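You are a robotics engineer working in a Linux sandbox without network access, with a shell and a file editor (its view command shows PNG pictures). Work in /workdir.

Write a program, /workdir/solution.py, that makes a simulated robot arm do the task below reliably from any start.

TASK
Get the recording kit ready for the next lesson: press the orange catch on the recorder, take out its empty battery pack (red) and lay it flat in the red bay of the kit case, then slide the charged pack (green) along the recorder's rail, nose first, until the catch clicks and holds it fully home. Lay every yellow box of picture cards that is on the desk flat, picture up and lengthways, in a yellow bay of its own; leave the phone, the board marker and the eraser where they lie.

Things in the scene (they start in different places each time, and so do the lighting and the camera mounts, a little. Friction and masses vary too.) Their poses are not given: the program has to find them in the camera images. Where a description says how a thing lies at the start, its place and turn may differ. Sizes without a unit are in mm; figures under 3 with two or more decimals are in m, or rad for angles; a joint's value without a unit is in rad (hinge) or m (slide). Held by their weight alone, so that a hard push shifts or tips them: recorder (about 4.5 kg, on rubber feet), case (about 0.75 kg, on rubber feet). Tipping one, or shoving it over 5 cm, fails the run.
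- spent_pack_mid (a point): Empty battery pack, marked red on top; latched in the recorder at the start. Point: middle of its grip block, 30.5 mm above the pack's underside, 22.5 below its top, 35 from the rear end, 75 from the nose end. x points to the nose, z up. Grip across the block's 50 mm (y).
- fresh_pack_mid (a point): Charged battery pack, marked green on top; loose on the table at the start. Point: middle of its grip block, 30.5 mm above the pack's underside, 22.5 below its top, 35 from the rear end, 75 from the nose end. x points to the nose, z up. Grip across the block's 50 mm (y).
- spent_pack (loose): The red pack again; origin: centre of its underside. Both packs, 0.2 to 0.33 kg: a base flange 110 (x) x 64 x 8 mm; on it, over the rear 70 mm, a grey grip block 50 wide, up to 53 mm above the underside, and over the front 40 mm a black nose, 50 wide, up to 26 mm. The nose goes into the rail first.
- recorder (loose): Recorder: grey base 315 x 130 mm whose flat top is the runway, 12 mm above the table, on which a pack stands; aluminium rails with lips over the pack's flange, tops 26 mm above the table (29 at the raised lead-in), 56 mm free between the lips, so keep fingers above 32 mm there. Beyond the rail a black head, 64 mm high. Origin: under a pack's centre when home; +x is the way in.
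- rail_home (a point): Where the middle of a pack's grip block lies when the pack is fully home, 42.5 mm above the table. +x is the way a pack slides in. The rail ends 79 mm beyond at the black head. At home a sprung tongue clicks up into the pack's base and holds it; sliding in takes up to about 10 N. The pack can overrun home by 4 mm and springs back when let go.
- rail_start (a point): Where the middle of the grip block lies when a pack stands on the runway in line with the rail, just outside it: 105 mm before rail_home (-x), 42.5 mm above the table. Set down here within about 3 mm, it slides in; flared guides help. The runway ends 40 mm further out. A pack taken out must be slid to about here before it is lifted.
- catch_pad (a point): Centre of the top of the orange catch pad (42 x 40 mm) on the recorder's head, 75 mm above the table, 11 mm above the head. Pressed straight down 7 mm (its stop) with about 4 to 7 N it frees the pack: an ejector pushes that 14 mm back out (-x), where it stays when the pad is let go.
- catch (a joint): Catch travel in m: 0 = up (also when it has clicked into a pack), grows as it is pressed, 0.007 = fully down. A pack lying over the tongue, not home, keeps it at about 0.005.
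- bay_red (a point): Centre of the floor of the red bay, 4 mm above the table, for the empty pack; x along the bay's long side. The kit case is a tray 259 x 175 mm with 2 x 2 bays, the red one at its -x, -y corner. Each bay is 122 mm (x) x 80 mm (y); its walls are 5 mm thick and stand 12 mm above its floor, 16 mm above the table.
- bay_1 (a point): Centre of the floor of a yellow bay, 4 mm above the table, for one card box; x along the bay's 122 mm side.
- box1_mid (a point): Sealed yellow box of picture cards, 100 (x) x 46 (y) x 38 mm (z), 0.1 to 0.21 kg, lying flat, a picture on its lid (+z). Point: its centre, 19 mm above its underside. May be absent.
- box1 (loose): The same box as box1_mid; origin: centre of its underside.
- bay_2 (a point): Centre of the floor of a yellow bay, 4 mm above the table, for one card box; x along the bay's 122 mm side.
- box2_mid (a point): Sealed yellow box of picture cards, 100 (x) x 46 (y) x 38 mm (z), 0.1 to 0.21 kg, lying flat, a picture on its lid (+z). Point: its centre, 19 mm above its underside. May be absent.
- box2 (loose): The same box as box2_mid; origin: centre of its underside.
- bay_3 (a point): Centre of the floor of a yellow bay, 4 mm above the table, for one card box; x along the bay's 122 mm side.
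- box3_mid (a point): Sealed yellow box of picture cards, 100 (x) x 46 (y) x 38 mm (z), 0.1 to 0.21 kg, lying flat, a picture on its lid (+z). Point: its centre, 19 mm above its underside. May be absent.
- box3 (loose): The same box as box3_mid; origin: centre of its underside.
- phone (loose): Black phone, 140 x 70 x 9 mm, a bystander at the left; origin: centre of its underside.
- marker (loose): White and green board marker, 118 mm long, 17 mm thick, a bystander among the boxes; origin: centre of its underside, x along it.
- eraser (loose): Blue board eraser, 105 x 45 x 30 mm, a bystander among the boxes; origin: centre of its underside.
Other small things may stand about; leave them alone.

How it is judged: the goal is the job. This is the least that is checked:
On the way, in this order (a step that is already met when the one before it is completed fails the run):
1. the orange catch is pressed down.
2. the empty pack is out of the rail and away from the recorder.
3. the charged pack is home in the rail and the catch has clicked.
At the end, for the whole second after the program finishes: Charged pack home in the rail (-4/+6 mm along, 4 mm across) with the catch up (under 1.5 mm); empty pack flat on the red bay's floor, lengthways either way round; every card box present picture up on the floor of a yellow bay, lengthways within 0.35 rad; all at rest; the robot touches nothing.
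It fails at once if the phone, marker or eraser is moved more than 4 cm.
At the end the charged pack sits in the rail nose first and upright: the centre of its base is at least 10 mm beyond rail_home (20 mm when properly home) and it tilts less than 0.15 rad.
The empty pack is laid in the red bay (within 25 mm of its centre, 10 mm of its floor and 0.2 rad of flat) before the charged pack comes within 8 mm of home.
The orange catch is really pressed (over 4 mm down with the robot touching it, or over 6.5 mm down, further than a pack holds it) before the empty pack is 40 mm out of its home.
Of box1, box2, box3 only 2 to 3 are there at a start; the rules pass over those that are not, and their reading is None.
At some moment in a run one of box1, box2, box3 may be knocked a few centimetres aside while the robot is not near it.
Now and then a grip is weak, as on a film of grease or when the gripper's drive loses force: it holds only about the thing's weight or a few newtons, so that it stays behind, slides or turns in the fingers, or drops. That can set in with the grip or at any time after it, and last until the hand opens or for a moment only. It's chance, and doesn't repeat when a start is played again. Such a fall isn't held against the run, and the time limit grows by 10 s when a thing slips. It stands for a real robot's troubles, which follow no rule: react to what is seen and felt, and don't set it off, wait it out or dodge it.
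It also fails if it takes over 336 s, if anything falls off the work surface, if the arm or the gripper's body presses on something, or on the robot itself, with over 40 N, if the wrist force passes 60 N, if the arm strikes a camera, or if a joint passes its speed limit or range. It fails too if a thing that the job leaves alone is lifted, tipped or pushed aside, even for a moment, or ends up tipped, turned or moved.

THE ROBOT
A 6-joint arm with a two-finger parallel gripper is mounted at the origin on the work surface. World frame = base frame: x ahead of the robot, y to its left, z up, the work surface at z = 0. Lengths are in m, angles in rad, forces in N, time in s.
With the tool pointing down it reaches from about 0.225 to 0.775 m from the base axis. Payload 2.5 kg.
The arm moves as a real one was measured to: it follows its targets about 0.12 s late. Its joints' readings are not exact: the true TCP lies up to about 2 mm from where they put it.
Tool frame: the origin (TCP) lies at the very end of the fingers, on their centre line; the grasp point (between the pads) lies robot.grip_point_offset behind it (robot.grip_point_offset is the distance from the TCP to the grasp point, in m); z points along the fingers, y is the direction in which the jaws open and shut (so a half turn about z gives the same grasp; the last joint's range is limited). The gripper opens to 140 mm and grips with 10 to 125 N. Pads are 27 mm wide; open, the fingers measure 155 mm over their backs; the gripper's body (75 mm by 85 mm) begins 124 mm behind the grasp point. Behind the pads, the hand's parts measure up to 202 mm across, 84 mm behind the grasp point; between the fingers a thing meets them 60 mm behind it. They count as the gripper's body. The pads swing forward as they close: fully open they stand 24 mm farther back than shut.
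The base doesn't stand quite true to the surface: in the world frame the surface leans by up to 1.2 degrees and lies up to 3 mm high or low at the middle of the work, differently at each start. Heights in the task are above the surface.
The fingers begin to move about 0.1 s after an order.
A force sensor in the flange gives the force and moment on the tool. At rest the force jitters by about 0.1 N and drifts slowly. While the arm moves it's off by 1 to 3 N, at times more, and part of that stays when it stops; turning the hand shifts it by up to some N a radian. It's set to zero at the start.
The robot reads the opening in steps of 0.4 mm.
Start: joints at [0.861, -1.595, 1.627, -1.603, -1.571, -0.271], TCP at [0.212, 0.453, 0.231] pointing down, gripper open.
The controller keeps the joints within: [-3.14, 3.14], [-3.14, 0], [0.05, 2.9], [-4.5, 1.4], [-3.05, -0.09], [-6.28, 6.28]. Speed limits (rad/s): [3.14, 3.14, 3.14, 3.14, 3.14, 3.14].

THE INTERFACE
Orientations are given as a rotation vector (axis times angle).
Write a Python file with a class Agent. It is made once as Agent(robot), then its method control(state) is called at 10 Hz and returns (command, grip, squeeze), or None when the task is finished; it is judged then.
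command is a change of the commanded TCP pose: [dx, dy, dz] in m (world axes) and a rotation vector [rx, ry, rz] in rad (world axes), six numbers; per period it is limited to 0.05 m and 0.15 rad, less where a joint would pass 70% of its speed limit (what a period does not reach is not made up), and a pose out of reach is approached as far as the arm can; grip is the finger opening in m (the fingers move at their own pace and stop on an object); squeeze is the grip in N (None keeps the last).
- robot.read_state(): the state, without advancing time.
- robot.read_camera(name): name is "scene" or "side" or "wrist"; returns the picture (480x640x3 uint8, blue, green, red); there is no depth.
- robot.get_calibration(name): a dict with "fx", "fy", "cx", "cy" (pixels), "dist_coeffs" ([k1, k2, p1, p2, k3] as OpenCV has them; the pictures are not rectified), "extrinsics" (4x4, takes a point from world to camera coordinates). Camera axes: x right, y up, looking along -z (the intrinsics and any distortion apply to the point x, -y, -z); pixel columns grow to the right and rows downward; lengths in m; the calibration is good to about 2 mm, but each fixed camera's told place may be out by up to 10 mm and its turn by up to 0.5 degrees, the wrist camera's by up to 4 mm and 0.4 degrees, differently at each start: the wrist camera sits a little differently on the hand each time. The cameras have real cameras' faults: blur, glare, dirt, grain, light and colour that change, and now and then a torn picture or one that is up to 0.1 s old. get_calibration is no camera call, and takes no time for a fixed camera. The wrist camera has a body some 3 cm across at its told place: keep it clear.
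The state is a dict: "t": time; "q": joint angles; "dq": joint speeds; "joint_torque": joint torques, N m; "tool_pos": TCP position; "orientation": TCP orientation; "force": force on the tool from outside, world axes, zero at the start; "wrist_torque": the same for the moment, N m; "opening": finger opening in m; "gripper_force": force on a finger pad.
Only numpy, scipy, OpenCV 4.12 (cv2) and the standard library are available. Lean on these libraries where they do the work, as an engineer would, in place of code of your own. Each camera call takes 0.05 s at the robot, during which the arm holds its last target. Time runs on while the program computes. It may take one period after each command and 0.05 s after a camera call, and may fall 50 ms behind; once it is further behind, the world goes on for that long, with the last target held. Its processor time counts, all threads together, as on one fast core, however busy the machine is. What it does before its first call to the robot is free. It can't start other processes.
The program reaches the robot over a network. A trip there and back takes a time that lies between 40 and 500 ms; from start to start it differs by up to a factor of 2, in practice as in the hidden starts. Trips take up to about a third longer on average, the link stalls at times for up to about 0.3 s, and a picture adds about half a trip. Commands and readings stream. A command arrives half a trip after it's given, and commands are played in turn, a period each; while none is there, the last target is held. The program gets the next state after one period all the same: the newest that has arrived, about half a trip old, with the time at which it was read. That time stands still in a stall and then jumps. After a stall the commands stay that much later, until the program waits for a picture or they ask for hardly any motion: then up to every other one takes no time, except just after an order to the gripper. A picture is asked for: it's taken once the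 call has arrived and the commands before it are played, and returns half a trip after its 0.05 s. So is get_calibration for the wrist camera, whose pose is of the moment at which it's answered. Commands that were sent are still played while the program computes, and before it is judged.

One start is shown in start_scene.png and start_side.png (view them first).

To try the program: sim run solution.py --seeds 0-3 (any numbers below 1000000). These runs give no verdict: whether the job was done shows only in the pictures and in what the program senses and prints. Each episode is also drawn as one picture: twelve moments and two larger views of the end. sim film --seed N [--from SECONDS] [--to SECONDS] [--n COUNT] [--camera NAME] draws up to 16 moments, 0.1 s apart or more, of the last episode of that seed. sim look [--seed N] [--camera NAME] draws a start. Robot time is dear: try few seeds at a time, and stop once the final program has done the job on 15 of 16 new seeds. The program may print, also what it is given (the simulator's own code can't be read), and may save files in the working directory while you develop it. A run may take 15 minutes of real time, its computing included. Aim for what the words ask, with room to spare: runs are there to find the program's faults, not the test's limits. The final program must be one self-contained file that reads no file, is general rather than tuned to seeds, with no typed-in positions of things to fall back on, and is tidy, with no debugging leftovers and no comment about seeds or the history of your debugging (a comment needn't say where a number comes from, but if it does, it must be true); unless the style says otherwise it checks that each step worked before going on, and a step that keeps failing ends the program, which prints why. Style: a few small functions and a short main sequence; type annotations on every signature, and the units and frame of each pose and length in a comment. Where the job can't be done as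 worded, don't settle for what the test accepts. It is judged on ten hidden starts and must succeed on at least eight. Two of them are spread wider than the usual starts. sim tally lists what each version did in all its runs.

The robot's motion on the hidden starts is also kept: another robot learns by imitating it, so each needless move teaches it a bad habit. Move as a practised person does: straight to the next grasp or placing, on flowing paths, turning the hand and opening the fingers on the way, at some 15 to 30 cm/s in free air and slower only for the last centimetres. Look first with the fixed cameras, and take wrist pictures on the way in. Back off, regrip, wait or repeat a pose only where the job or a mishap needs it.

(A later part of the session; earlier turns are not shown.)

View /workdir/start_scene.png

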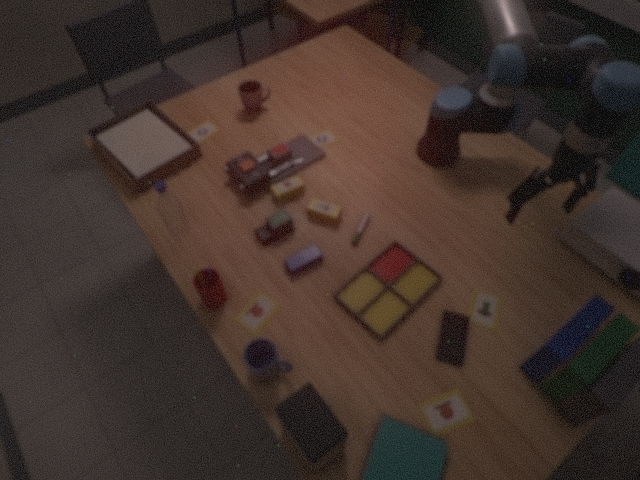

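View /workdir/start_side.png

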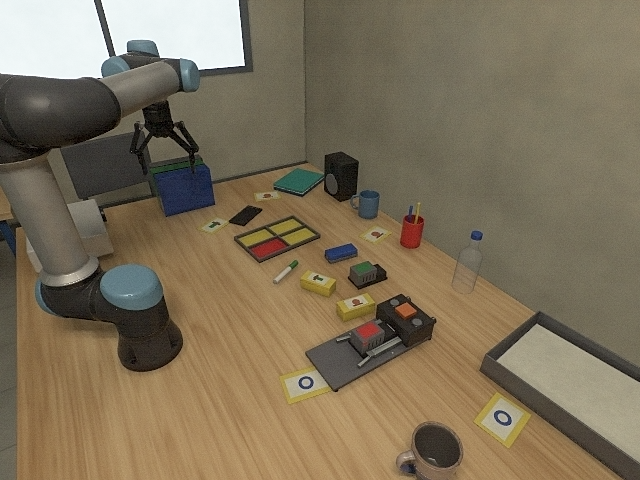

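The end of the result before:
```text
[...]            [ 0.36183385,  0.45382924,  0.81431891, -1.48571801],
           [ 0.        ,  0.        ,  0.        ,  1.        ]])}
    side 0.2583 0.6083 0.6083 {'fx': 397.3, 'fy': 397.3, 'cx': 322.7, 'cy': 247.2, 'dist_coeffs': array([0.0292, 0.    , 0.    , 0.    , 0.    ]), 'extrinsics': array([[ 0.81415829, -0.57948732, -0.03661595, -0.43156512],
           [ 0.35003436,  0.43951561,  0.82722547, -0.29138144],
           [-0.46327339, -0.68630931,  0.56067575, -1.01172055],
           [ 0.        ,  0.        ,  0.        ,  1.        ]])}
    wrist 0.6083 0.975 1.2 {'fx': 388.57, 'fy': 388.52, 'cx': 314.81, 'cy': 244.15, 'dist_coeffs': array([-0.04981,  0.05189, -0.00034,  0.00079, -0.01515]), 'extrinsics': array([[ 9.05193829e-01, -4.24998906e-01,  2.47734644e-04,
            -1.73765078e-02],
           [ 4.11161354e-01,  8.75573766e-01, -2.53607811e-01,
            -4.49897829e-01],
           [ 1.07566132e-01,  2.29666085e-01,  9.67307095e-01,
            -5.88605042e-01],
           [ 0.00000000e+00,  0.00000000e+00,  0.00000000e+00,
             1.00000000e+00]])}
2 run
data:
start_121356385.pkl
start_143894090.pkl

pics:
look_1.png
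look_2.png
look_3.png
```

```bash
cd /workdir; rm data/*; cat > dev/probe0.py <<'E'
import numpy as np, pickle, time, os
class Agent:
    def __init__(s, robot):
        s.r=robot; s.n=0
    def control(s, st):
        r=s.r; d={'state':st}
        for c in ['scene','side','wrist']:
            d[c]=(r.read_camera(c),r.get_calibration(c))
        k=int(d['side'][0].sum()); print('KEY',k, r.read_state()['t'])
        pickle.dump(d,open('/workdir/data/k%d.pkl'%k,'wb'))
        return None
E
sim run dev/probe0.py --seeds 0-15 > /tmp/o.txt; python3 - <<'E'
import re,os
t=open('/tmp/o.txt').read()
for s,k,tt in re.findall(r'seed (\d+):.*?KEY (\d+) (\S+)',t,re.S):
    os.rename(f'/workdir/data/k{k}.pkl',f'/workdir/data/start{s}.pkl'); print(s,tt)
import pickle,numpy as np,cv2
from scipy.spatial.transform import Rotation as R
np.set_printoptions(precision=4,suppress=True)
D=[pickle.load(open(f'/workdir/data/start{s}.pkl','rb')) for s in range(16)]
for d in D[:5]:
    T=np.eye(4);T[:3,:3]=R.from_rotvec(d['state']['orientation']).as_matrix();T[:3,3]=d['state']['tool_pos']
    print(np.linalg.inv(d['wrist'][1]['extrinsics']@T)[:3]); print([np.linalg.inv(d[c][1]['extrinsics'])[:3,3] for c in ['scene','side']])
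def proj(cal,P):
    E=np.diag([1,-1,-1,1])@cal['extrinsics'];K=np.array([[cal['fx'],0,cal['cx']],[0,cal['fy'],cal['cy']],[0,0,1]])
    return cv2.projectPoints(P.reshape(-1,3),cv2.Rodrigues(E[:3,:3])[0],E[:3,3],K,cal['dist_coeffs'])[0].reshape(*P.shape[:-1],2).astype(np.float32)
X,Y=np.meshgrid(np.arange(.9,.15,-.0025),np.arange(.6,-.6,-.0025),indexing='ij')
P=np.dstack([X,Y,X*0+.02])
for c in ['scene','side']:
    ims=[cv2.remap(d[c][0],proj(d[c][1],P),None,cv2.INTER_LINEAR) for d in D]
    cv2.imwrite(f'/tmp/{c}.png',np.vstack([np.hstack(ims[i:i+4]) for i in range(0,16,4)]))
ims=[cv2.resize(d['wrist'][0],(480,360)) for d in D]
cv2.imwrite(f'/tmp/wrist.png',np.vstack([np.hstack(ims[i:i+4]) for i in range(0,16,4)]))
E
```

View /tmp/side.png

View /tmp/scene.png

View /tmp/wrist.png

```text
0 1.4167
1 1.2
2 0.9583
3 1.55
4 0.8667
5 1.1
6 1.1833
7 0.9417
8 1.5417
9 1.1583
10 1.425
11 1.55
12 0.975
13 0.975
14 0.8833
15 1.475
[[-0.0002  0.9673  0.2536  0.0845]
 [ 1.      0.0003 -0.0002  0.0174]
 [-0.0002  0.2536 -0.9673 -0.2241]]
[array([0.9848, 0.6361, 1.0857]), array([-0.0278, -0.8397,  0.7596])]
[[-0.0002  0.9673  0.2536  0.0844]
 [ 1.      0.0002 -0.0002  0.0174]
 [-0.0002  0.2536 -0.9673 -0.2241]]
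[array([1.006 , 0.629 , 1.0269]), array([-0.0153, -0.8164,  0.7925])]
[[-0.0002  0.9673  0.2536  0.0845]
 [ 1.      0.0002 -0.0002  0.0174]
 [-0.0002  0.2536 -0.9673 -0.2241]]
[array([0.9987, 0.6428, 1.0676]), array([-0.0338, -0.8219,  0.7891])]
[[-0.0002  0.9673  0.2536  0.0844]
 [ 1.      0.0002 -0.0002  0.0174]
 [-0.0003  0.2536 -0.9673 -0.2241]]
[array([0.9818, 0.6368, 1.0694]), array([-0.0637, -0.8078,  0.7494])]
[[-0.0002  0.9673  0.2536  0.0845]
 [ 1.      0.0002 -0.0002  0.0174]
 [-0.0003  0.2536 -0.9673 -0.2241]]
[array([1.0126, 0.6706, 1.0591]), array([-0.0035, -0.8429,  0.8095])]
```

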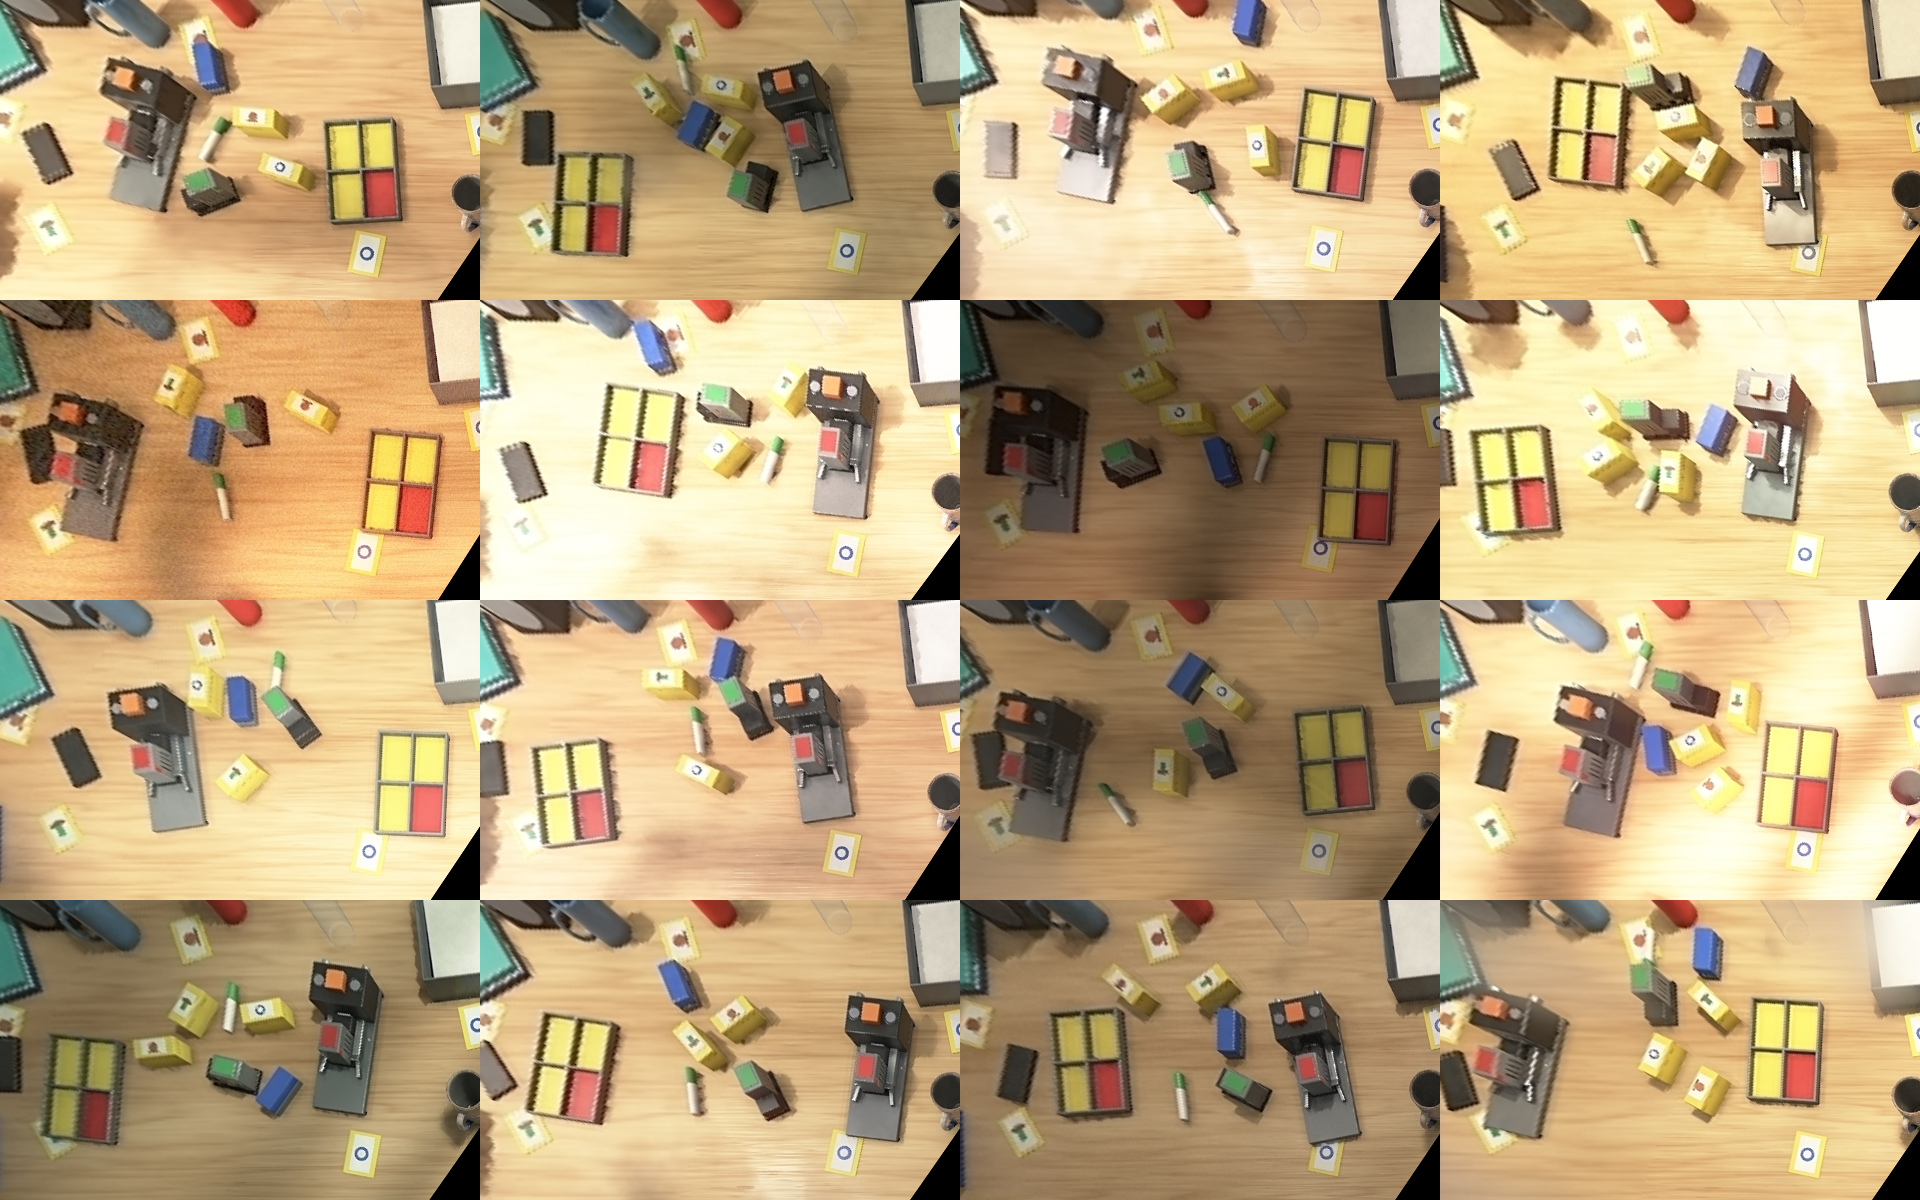

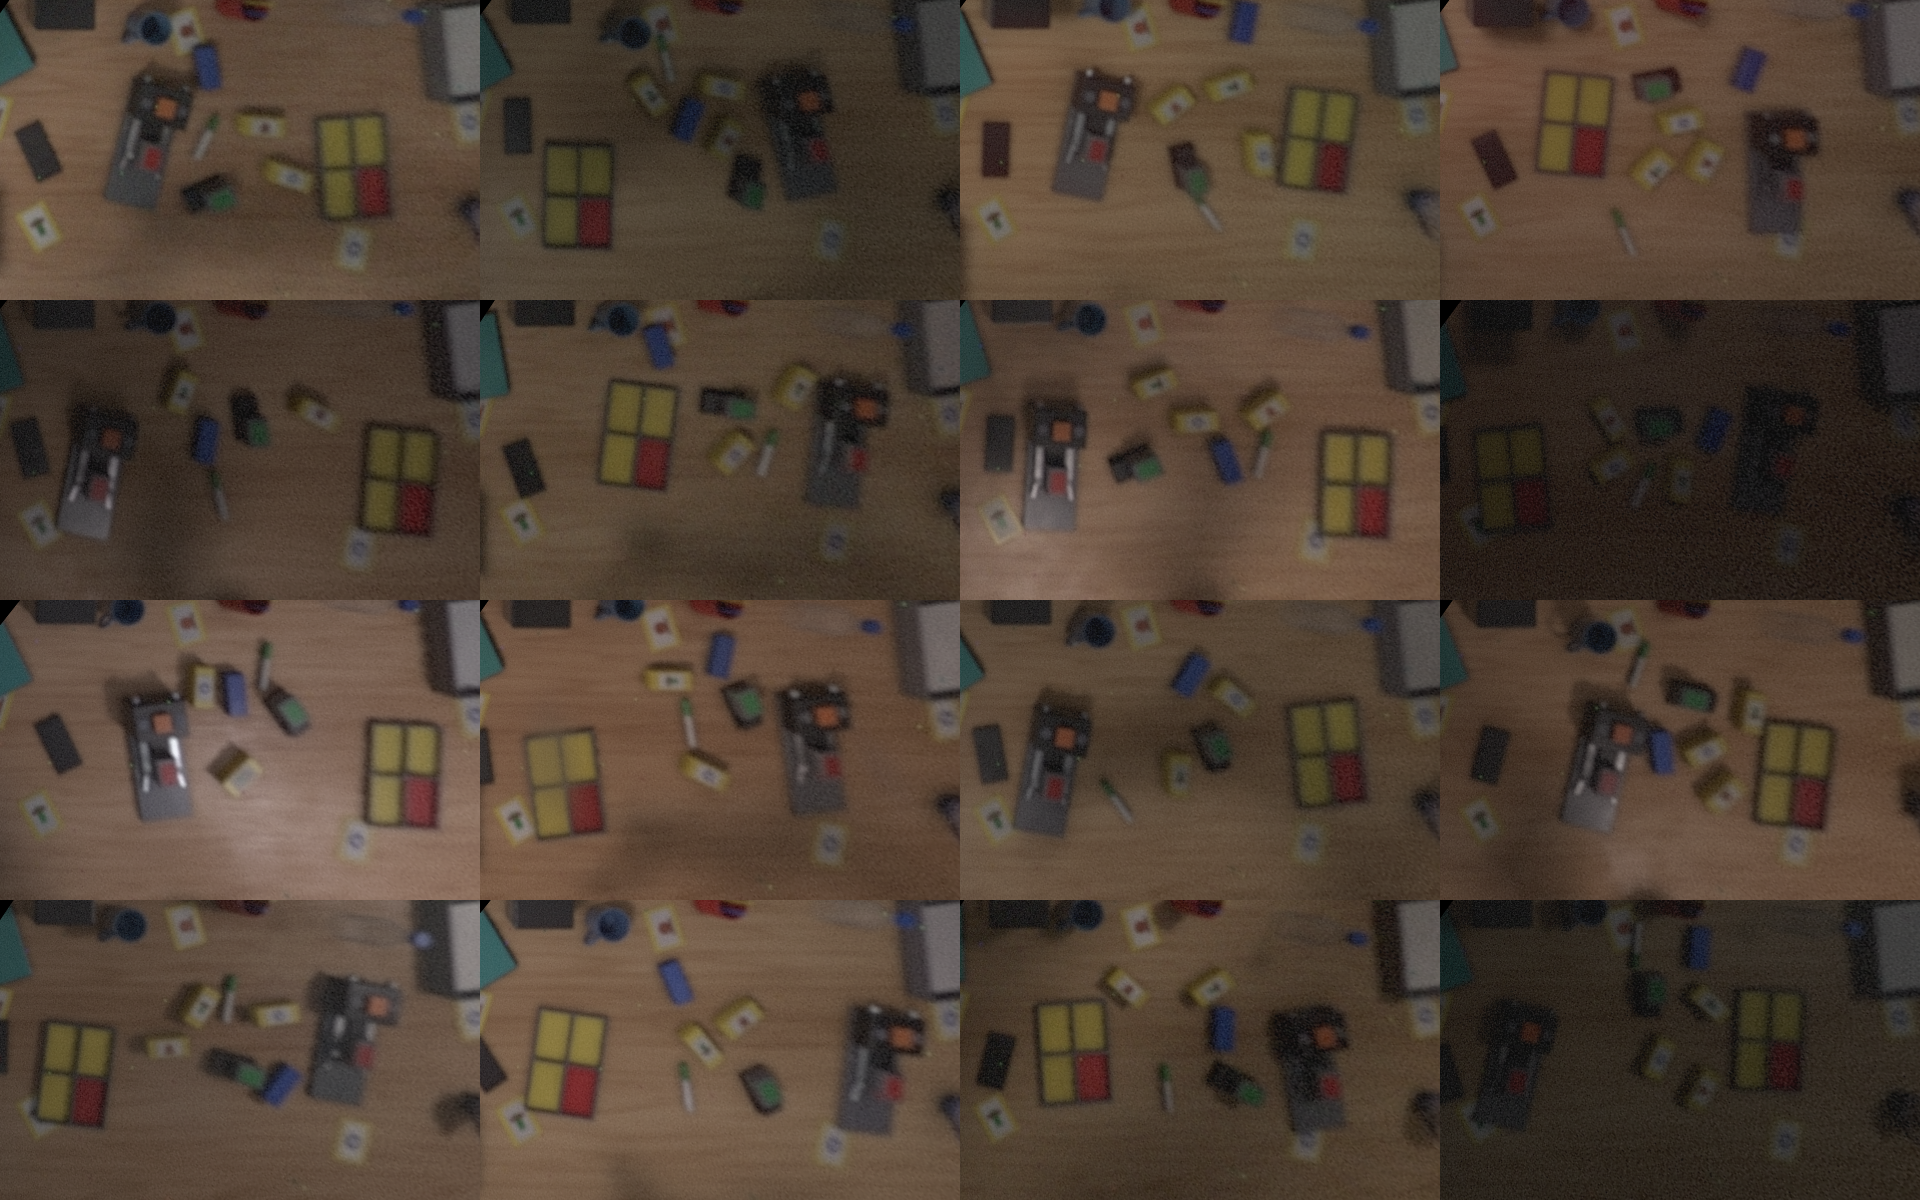

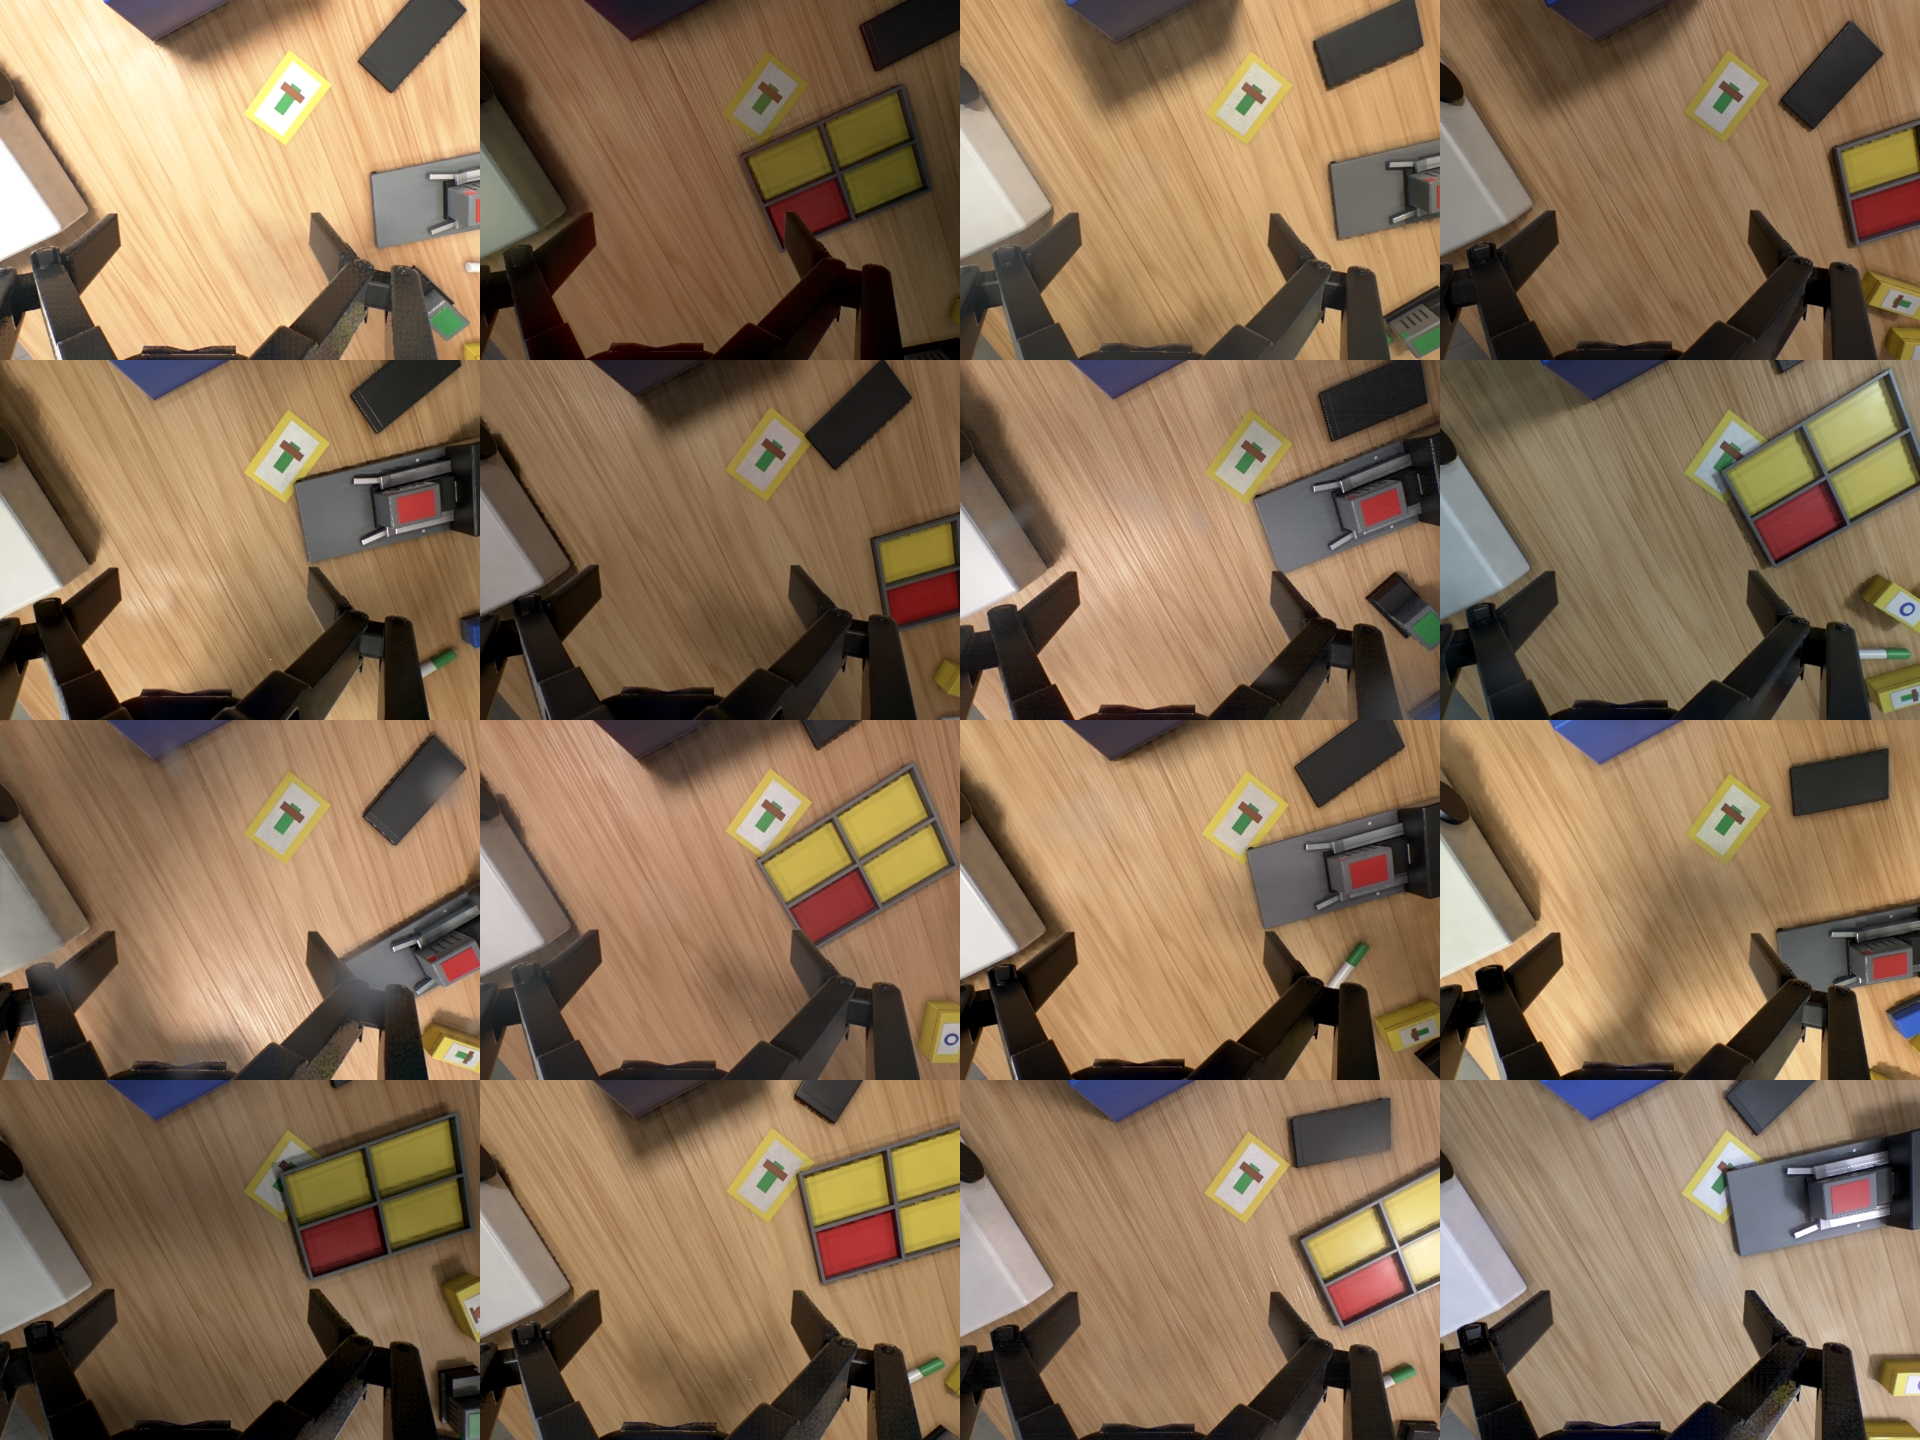

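```bash
cd /workdir; cat > dev/probe1.py <<'E'
import numpy as np, pickle
from scipy.spatial.transform import Rotation as R
class Agent:
    def __init__(s, robot):
        s.r=robot; s.g=s.main(); s.log=[]; s.views=[]; s.grip=.14
    def move(s,p,grip):
        s.grip=grip
        d=np.array(p)-s.p; n=int(max(np.linalg.norm(d[:3])/.3,abs(d[3])/1.2)*19)+3
        u=np.arange(n+1)/n; w=np.diff(u**3*(10-15*u+6*u*u))
        for k in w:
            s.p=s.p+d*k; yield [*(d[:3]*k),0,0,d[3]*k]
        for i in range(6): yield [0]*6
        im=s.r.read_camera('wrist'); st=s.r.read_state(); cal=s.r.get_calibration('wrist')
        s.views.append((im,cal,st))
    def main(s):
        M=R.from_rotvec(s.st['orientation']).as_matrix()
        s.p=np.r_[s.st['tool_pos'],np.arctan2(M[1,0],M[0,0])]
        for p,g in [((.44,.24,.12,-.2),.08),((.54,.22,.12,-.2),.05),((.56,.22,.12,1.3),0),((.42,.07,.11,1.3),.08),((.40,.07,.11,0),.08),((.5,-.08,.10,0),.11),((.44,-.3,.12,0),.046)]:
            yield from s.move(p,g)
        pickle.dump((s.log,s.views),open('/workdir/data/probe1.pkl','wb'))
    def control(s, st):
        s.st=st; c=next(s.g,None)
        s.log.append((st,s.p.copy(),s.grip))
        return None if c is None else (c,s.grip,30)
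E
sim run dev/probe1.py --seeds 0; python3 - <<'E'
import pickle,cv2,numpy as np
np.set_printoptions(precision=4,suppress=True,linewidth=200)
log,V=pickle.load(open('/workdir/data/probe1.pkl','rb'))
ims=[v[0] for v in V]; ims+= [ims[0]*0]*2
cv2.imwrite('/tmp/a.png',np.vstack([np.hstack(ims[i:i+3]) for i in (0,3,6)]))
for st,p,g in log[:90]: print(round(st['t'],3),p,st['tool_pos'],g,round(st['opening'],4),st['force'].round(1),round(st['gripper_force'],1))
E
```

View /tmp/a.png

```text
seed 0: ran (23.25 s)
  peaks (forces smoothed over 0.04 s; joint_speed as a share of its limit): {'wrist_N': 0.88, 'joint_speed': 0.34}
seed 0 drawn, picture: /workdir/pics/film_19_0.png
1 run
0.0 [0.2126 0.4525 0.2311 1.1311] [0.2124 0.4526 0.2312] 0.08 0.1399 [0. 0. 0.] 0.0
0.0 [0.2136 0.4515 0.2306 1.1253] [0.2124 0.4526 0.2312] 0.08 0.1399 [0. 0. 0.] 0.0
0.083 [0.2161 0.4492 0.2294 1.1106] [0.2124 0.4526 0.2312] 0.08 0.1399 [-0.1 -0.2  0.1] 0.0
0.175 [0.2205 0.4451 0.2272 1.0848] [0.2124 0.4527 0.2312] 0.08 0.1399 [0.  0.1 0. ] 0.0
0.267 [0.2271 0.4389 0.224  1.0461] [0.2125 0.4526 0.2312] 0.08 0.1339 [-0.  -0.1 -0.4] 0.0
0.375 [0.236  0.4306 0.2197 0.9941] [0.213  0.4521 0.2309] 0.08 0.1074 [-0.6  0.3  0.2] 0.0
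0.483 [0.2471 0.4203 0.2143 0.9293] [0.2147 0.4505 0.2301] 0.08 0.0813 [-0.1  0.  -0.9] 0.0
0.558 [0.2602 0.408  0.2079 0.8525] [0.2166 0.4488 0.2292] 0.08 0.0798 [-1.   0.8 -0.4] 0.0
0.683 [0.2751 0.3941 0.2006 0.7654] [0.2223 0.4435 0.2264] 0.08 0.0798 [-1.5  1.  -0.1] 0.0
0.775 [0.2913 0.3789 0.1927 0.6703] [0.2287 0.4376 0.2233] 0.08 0.0798 [-1.3  0.7  0.5] 0.0
0.875 [0.3085 0.3629 0.1842 0.5696] [0.2379 0.4291 0.2188] 0.08 0.0798 [-0.1  0.5 -0.3] 0.0
0.983 [0.3262 0.3463 0.1756 0.466 ] [0.2502 0.4177 0.2129] 0.08 0.0798 [ 0.2 -0.1 -0.7] 0.0
1.067 [0.3439 0.3298 0.1669 0.3624] [0.2613 0.4074 0.2075] 0.08 0.0798 [0.7 1.  0.1] 0.0
1.183 [0.3611 0.3137 0.1585 0.2617] [0.2787 0.3912 0.199 ] 0.08 0.0798 [ 1.7 -0.4 -0.1] 0.0
1.275 [0.3774 0.2985 0.1506 0.1666] [0.2937 0.3772 0.1916] 0.08 0.0798 [ 1.2 -0.6  0.3] 0.0
1.375 [0.3922 0.2846 0.1433 0.0796] [0.3109 0.3612 0.1833] 0.08 0.0798 [ 2.1  0.2 -1.4] 0.0
1.467 [0.4054 0.2724 0.1369 0.0028] [0.327  0.3462 0.1754] 0.08 0.0798 [ 2.7 -1.3 -0.3] 0.0
1.567 [ 0.4164  0.262   0.1315 -0.0621] [0.3445 0.3298 0.1668] 0.08 0.0798 [ 2.2 -1.6 -0.3] 0.0
1.675 [ 0.4253  0.2537  0.1272 -0.1141] [0.3629 0.3126 0.1578] 0.08 0.0798 [ 3.  -2.8 -0.1] 0.0
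1.758 [ 0.4319  0.2475  0.1239 -0.1527] [0.3763 0.3    0.1513] 0.08 0.0798 [ 3.4 -2.2 -1.1] 0.0
1.867 [ 0.4363  0.2434  0.1218 -0.1786] [0.3923 0.285  0.1434] 0.08 0.0798 [ 4.2 -3.  -0.4] 0.0
1.95 [ 0.4388  0.2411  0.1206 -0.1932] [0.4032 0.2747 0.1381] 0.08 0.0798 [ 5.2 -3.3 -0.8] 0.0
2.067 [ 0.4398  0.2401  0.1201 -0.1991] [0.4161 0.2625 0.1317] 0.08 0.0798 [ 4.  -4.7 -0.9] 0.0
2.183 [ 0.44  0.24  0.12 -0.2 ] [0.4261 0.2531 0.1268] 0.08 0.0798 [ 3.5 -4.1 -0.3] 0.0
2.275 [ 0.44  0.24  0.12 -0.2 ] [0.4318 0.2477 0.124 ] 0.08 0.0798 [ 3.9 -4.   0.1] 0.0
2.392 [ 0.44  0.24  0.12 -0.2 ] [0.4366 0.2431 0.1216] 0.08 0.0798 [ 3.9 -4.9 -1. ] 0.0
2.483 [ 0.44  0.24  0.12 -0.2 ] [0.4386 0.2412 0.1206] 0.08 0.0798 [ 4.  -4.9 -0.6] 0.0
2.575 [ 0.44  0.24  0.12 -0.2 ] [0.4396 0.2404 0.1202] 0.08 0.0798 [ 4.2 -4.8 -0.1] 0.0
2.683 [ 0.44  0.24  0.12 -0.2 ] [0.4399 0.2401 0.12  ] 0.08 0.0798 [ 4.2 -4.7 -0.3] 0.0
2.783 [ 0.44  0.24  0.12 -0.2 ] [0.44 0.24 0.12] 0.08 0.0798 [ 4.5 -4.6 -0.6] 0.0
2.883 [ 0.4412  0.2398  0.12   -0.2   ] [0.44 0.24 0.12] 0.05 0.0798 [ 4.1 -4.7 -0.3] 0.0
3.658 [ 0.4476  0.2385  0.12   -0.2   ] [0.44 0.24 0.12] 0.05 0.0798 [ 4.3 -4.7 -0.3] 0.0
3.775 [ 0.461   0.2358  0.12   -0.2   ] [0.44 0.24 0.12] 0.05 0.0798 [ 4.1 -4.6 -0.3] 0.0
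3.867 [ 0.4797  0.2321  0.12   -0.2   ] [0.44 0.24 0.12] 0.05 0.0798 [ 4.1 -4.7 -0.4] 0.0
3.967 [ 0.5003  0.2279  0.12   -0.2   ] [0.4408 0.2399 0.12  ] 0.05 0.0679 [ 3.2 -4.4 -0.6] 0.0
4.067 [ 0.519   0.2242  0.12   -0.2   ] [0.4447 0.2391 0.12  ] 0.05 0.0504 [ 2.9 -4.2  0.5] 0.0
4.158 [ 0.5324  0.2215  0.12   -0.2   ] [0.4526 0.2376 0.1201] 0.05 0.05 [ 3.7 -5.6 -0.4] 0.0
4.267 [ 0.5388  0.2202  0.12   -0.2   ] [0.4675 0.2347 0.1202] 0.05 0.05 [ 3.4 -5.1 -0.2] 0.0
4.358 [ 0.54  0.22  0.12 -0.2 ] [0.4843 0.2314 0.1203] 0.05 0.05 [ 4.2 -4.7 -0.8] 0.0
4.458 [ 0.54  0.22  0.12 -0.2 ] [0.5026 0.2276 0.1202] 0.05 0.05 [ 4.6 -4.3 -0.3] 0.0
4.567 [ 0.54  0.22  0.12 -0.2 ] [0.5207 0.224  0.1201] 0.05 0.05 [ 5.  -4.6 -0.7] 0.0
4.667 [ 0.54  0.22  0.12 -0.2 ] [0.5322 0.2215 0.12  ] 0.05 0.05 [ 4.4 -5.2 -0.9] 0.0
4.758 [ 0.54  0.22  0.12 -0.2 ] [0.5376 0.2204 0.12  ] 0.05 0.05 [ 4.5 -5.1 -0.6] 0.0
4.867 [ 0.54  0.22  0.12 -0.2 ] [0.5396 0.22   0.1199] 0.05 0.05 [ 3.9 -5.  -0.3] 0.0
4.967 [ 0.54  0.22  0.12 -0.2 ] [0.5399 0.22   0.12  ] 0.05 0.05 [ 3.8 -4.6 -0.4] 0.0
5.067 [ 0.54    0.22    0.12   -0.1992] [0.54 0.22 0.12] 0 0.05 [ 3.6 -4.7 -0.5] 0.0
5.85 [ 0.5401  0.22    0.12   -0.1939] [0.54 0.22 0.12] 0 0.05 [ 3.7 -4.8 -0.5] 0.0
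5.933 [ 0.5403  0.22    0.12   -0.1808] [0.54 0.22 0.12] 0 0.05 [ 3.7 -4.5 -0.6] 0.0
6.05 [ 0.5406  0.22    0.12   -0.1572] [0.54 0.22 0.12] 0 0.05 [ 3.6 -4.8 -0.3] 0.0
6.15 [ 0.541   0.22    0.12   -0.1217] [0.54 0.22 0.12] 0 0.0399 [ 3.9 -4.7 -0.6] 0.0
6.233 [ 0.5417  0.22    0.12   -0.0736] [0.54 0.22 0.12] 0 0.0194 [ 3.7 -4.9 -0.4] 0.0
6.35 [ 0.5425  0.22    0.12   -0.0128] [0.5402 0.22   0.12  ] 0 0.0 [ 3.9 -4.4 -0. ] 0.0
6.433 [0.5435 0.22   0.12   0.0601] [0.5403 0.22   0.12  ] 0 0.0 [ 3.6 -4.6 -0.2] 0.0
6.55 [0.5446 0.22   0.12   0.1438] [0.5407 0.22   0.12  ] 0 0.0 [ 3.2 -4.7 -0.3] 0.0
6.633 [0.5458 0.22   0.12   0.2368] [0.5412 0.22   0.12  ] 0 0.0 [ 3.5 -4.  -0.1] 0.0
6.75 [0.5472 0.22   0.12   0.337 ] [0.542 0.22  0.12 ] 0 0.0 [ 3.6 -3.8  0.1] 0.0
6.842 [0.5486 0.22   0.12   0.4423] [0.5427 0.22   0.12  ] 0 0.0 [ 3.8 -3.7 -0.3] 0.0
6.95 [0.55 0.22 0.12 0.55] [0.5438 0.22   0.12  ] 0 0.0 [ 3.  -3.4  0.4] 0.0
7.042 [0.5514 0.22   0.12   0.6577] [0.5449 0.22   0.12  ] 0 0.0 [ 3.3 -3.1  0.3] 0.0
7.15 [0.5528 0.22   0.12   0.763 ] [0.5462 0.22   0.12  ] 0 0.0 [ 3.3 -2.2  0.7] 0.0
7.242 [0.5542 0.22   0.12   0.8632] [0.5475 0.22   0.12  ] 0 0.0 [ 3.5 -1.6 -1.1] 0.0
7.35 [0.5554 0.22   0.12   0.9562] [0.549 0.22  0.12 ] 0 0.0 [ 3.1 -1.5  0.4] 0.0
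7.45 [0.5565 0.22   0.12   1.0399] [0.5504 0.22   0.12  ] 0 0.0 [ 2.2 -0.8 -0.5] 0.0
7.55 [0.5575 0.22   0.12   1.1128] [0.5518 0.22   0.12  ] 0 0.0 [ 2.1 -0.2 -0.2] 0.0
7.65 [0.5583 0.22   0.12   1.1736] [0.5532 0.22   0.12  ] 0 0.0 [ 0.9 -0.8 -0.2] 0.0
7.733 [0.559  0.22   0.12   1.2217] [0.5543 0.22   0.12  ] 0 0.0 [ 0.7  0.6 -0.2] 0.0
7.842 [0.5594 0.22   0.12   1.2572] [0.5556 0.22   0.12  ] 0 0.0 [0.7 0.2 0.3] 0.0
7.95 [0.5597 0.22   0.12   1.2808] [0.5568 0.22   0.12  ] 0 0.0 [-0.5  0.3  0.1] 0.0
8.05 [0.5599 0.22   0.12   1.2939] [0.5577 0.22   0.12  ] 0 0.0 [-0.2  0.9 -0.6] 0.0
8.125 [0.56   0.22   0.12   1.2992] [0.5583 0.22   0.12  ] 0 0.0 [-1.1  0.4  0.1] 0.0
8.25 [0.56 0.22 0.12 1.3 ] [0.559 0.22  0.12 ] 0 0.0 [-1.2 -0.4  0.2] 0.0
8.35 [0.56 0.22 0.12 1.3 ] [0.5595 0.22   0.12  ] 0 0.0 [-1.5 -0.5  0.5] 0.0
8.442 [0.56 0.22 0.12 1.3 ] [0.5598 0.22   0.12  ] 0 0.0 [-1.8  0.2 -0.1] 0.0
8.542 [0.56 0.22 0.12 1.3 ] [0.5599 0.22   0.12  ] 0 0.0 [-1.   0.5 -0.1] 0.0
8.65 [0.56 0.22 0.12 1.3 ] [0.56 0.22 0.12] 0 0.0 [-1.3 -0.  -0.3] 0.0
8.733 [0.56 0.22 0.12 1.3 ] [0.56 0.22 0.12] 0 0.0 [-1.1  0.3 -0.1] 0.0
8.85 [0.56 0.22 0.12 1.3 ] [0.56 0.22 0.12] 0 0.0 [-1.3  0.3 -0.3] 0.0
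8.958 [0.5597 0.2197 0.12   1.3   ] [0.56 0.22 0.12] 0.08 0.0 [-1.1  0.3 -0.1] 0.0
9.767 [0.5578 0.2176 0.1198 1.3   ] [0.56 0.22 0.12] 0.08 0.0 [-1.6  0.3 -0. ] 0.0
9.867 [0.5532 0.2127 0.1195 1.3   ] [0.56 0.22 0.12] 0.08 0.0 [-1.4  0.2 -0.4] 0.0
9.958 [0.5455 0.2045 0.119  1.3   ] [0.56 0.22 0.12] 0.08 0.0 [-1.2  0.1 -0.1] 0.0
10.067 [0.5348 0.193  0.1182 1.3   ] [0.5598 0.2198 0.12  ] 0.08 0.0119 [-1.1  0.5 -0.2] 0.0
10.15 [0.5215 0.1787 0.1172 1.3   ] [0.5589 0.2188 0.1199] 0.08 0.0328 [-0.4  1.3 -0.1] 0.0
10.258 [0.5062 0.1624 0.1162 1.3   ] [0.5557 0.2153 0.1196] 0.08 0.0597 [-1.2  0.8 -0.3] 0.0
10.358 [0.49  0.145 0.115 1.3  ] [0.55   0.2092 0.1192] 0.08 0.0798 [-0.6 -0.   0.2] 0.0
10.467 [0.4738 0.1276 0.1138 1.3   ] [0.5411 0.1996 0.1187] 0.08 0.0798 [ 0.4  1.7 -0.2] 0.0
10.567 [0.4585 0.1113 0.1128 1.3   ] [0.5298 0.1874 0.1179] 0.08 0.0798 [-1.  -0.7  0.3] 0.0
10.65 [0.4452 0.097  0.1118 1.3   ] [0.5199 0.1767 0.1173] 0.08 0.0798 [0.1 0.3 0.7] 0.0
10.75 [0.4345 0.0855 0.111  1.3   ] [0.5055 0.1611 0.1163] 0.08 0.0798 [-1.1 -0.4  0.6] 0.0
10.867 [0.4268 0.0773 0.1105 1.3   ] [0.487  0.1412 0.1151] 0.08 0.0798 [-1.9 -0.4 -0.2] 0.0
```

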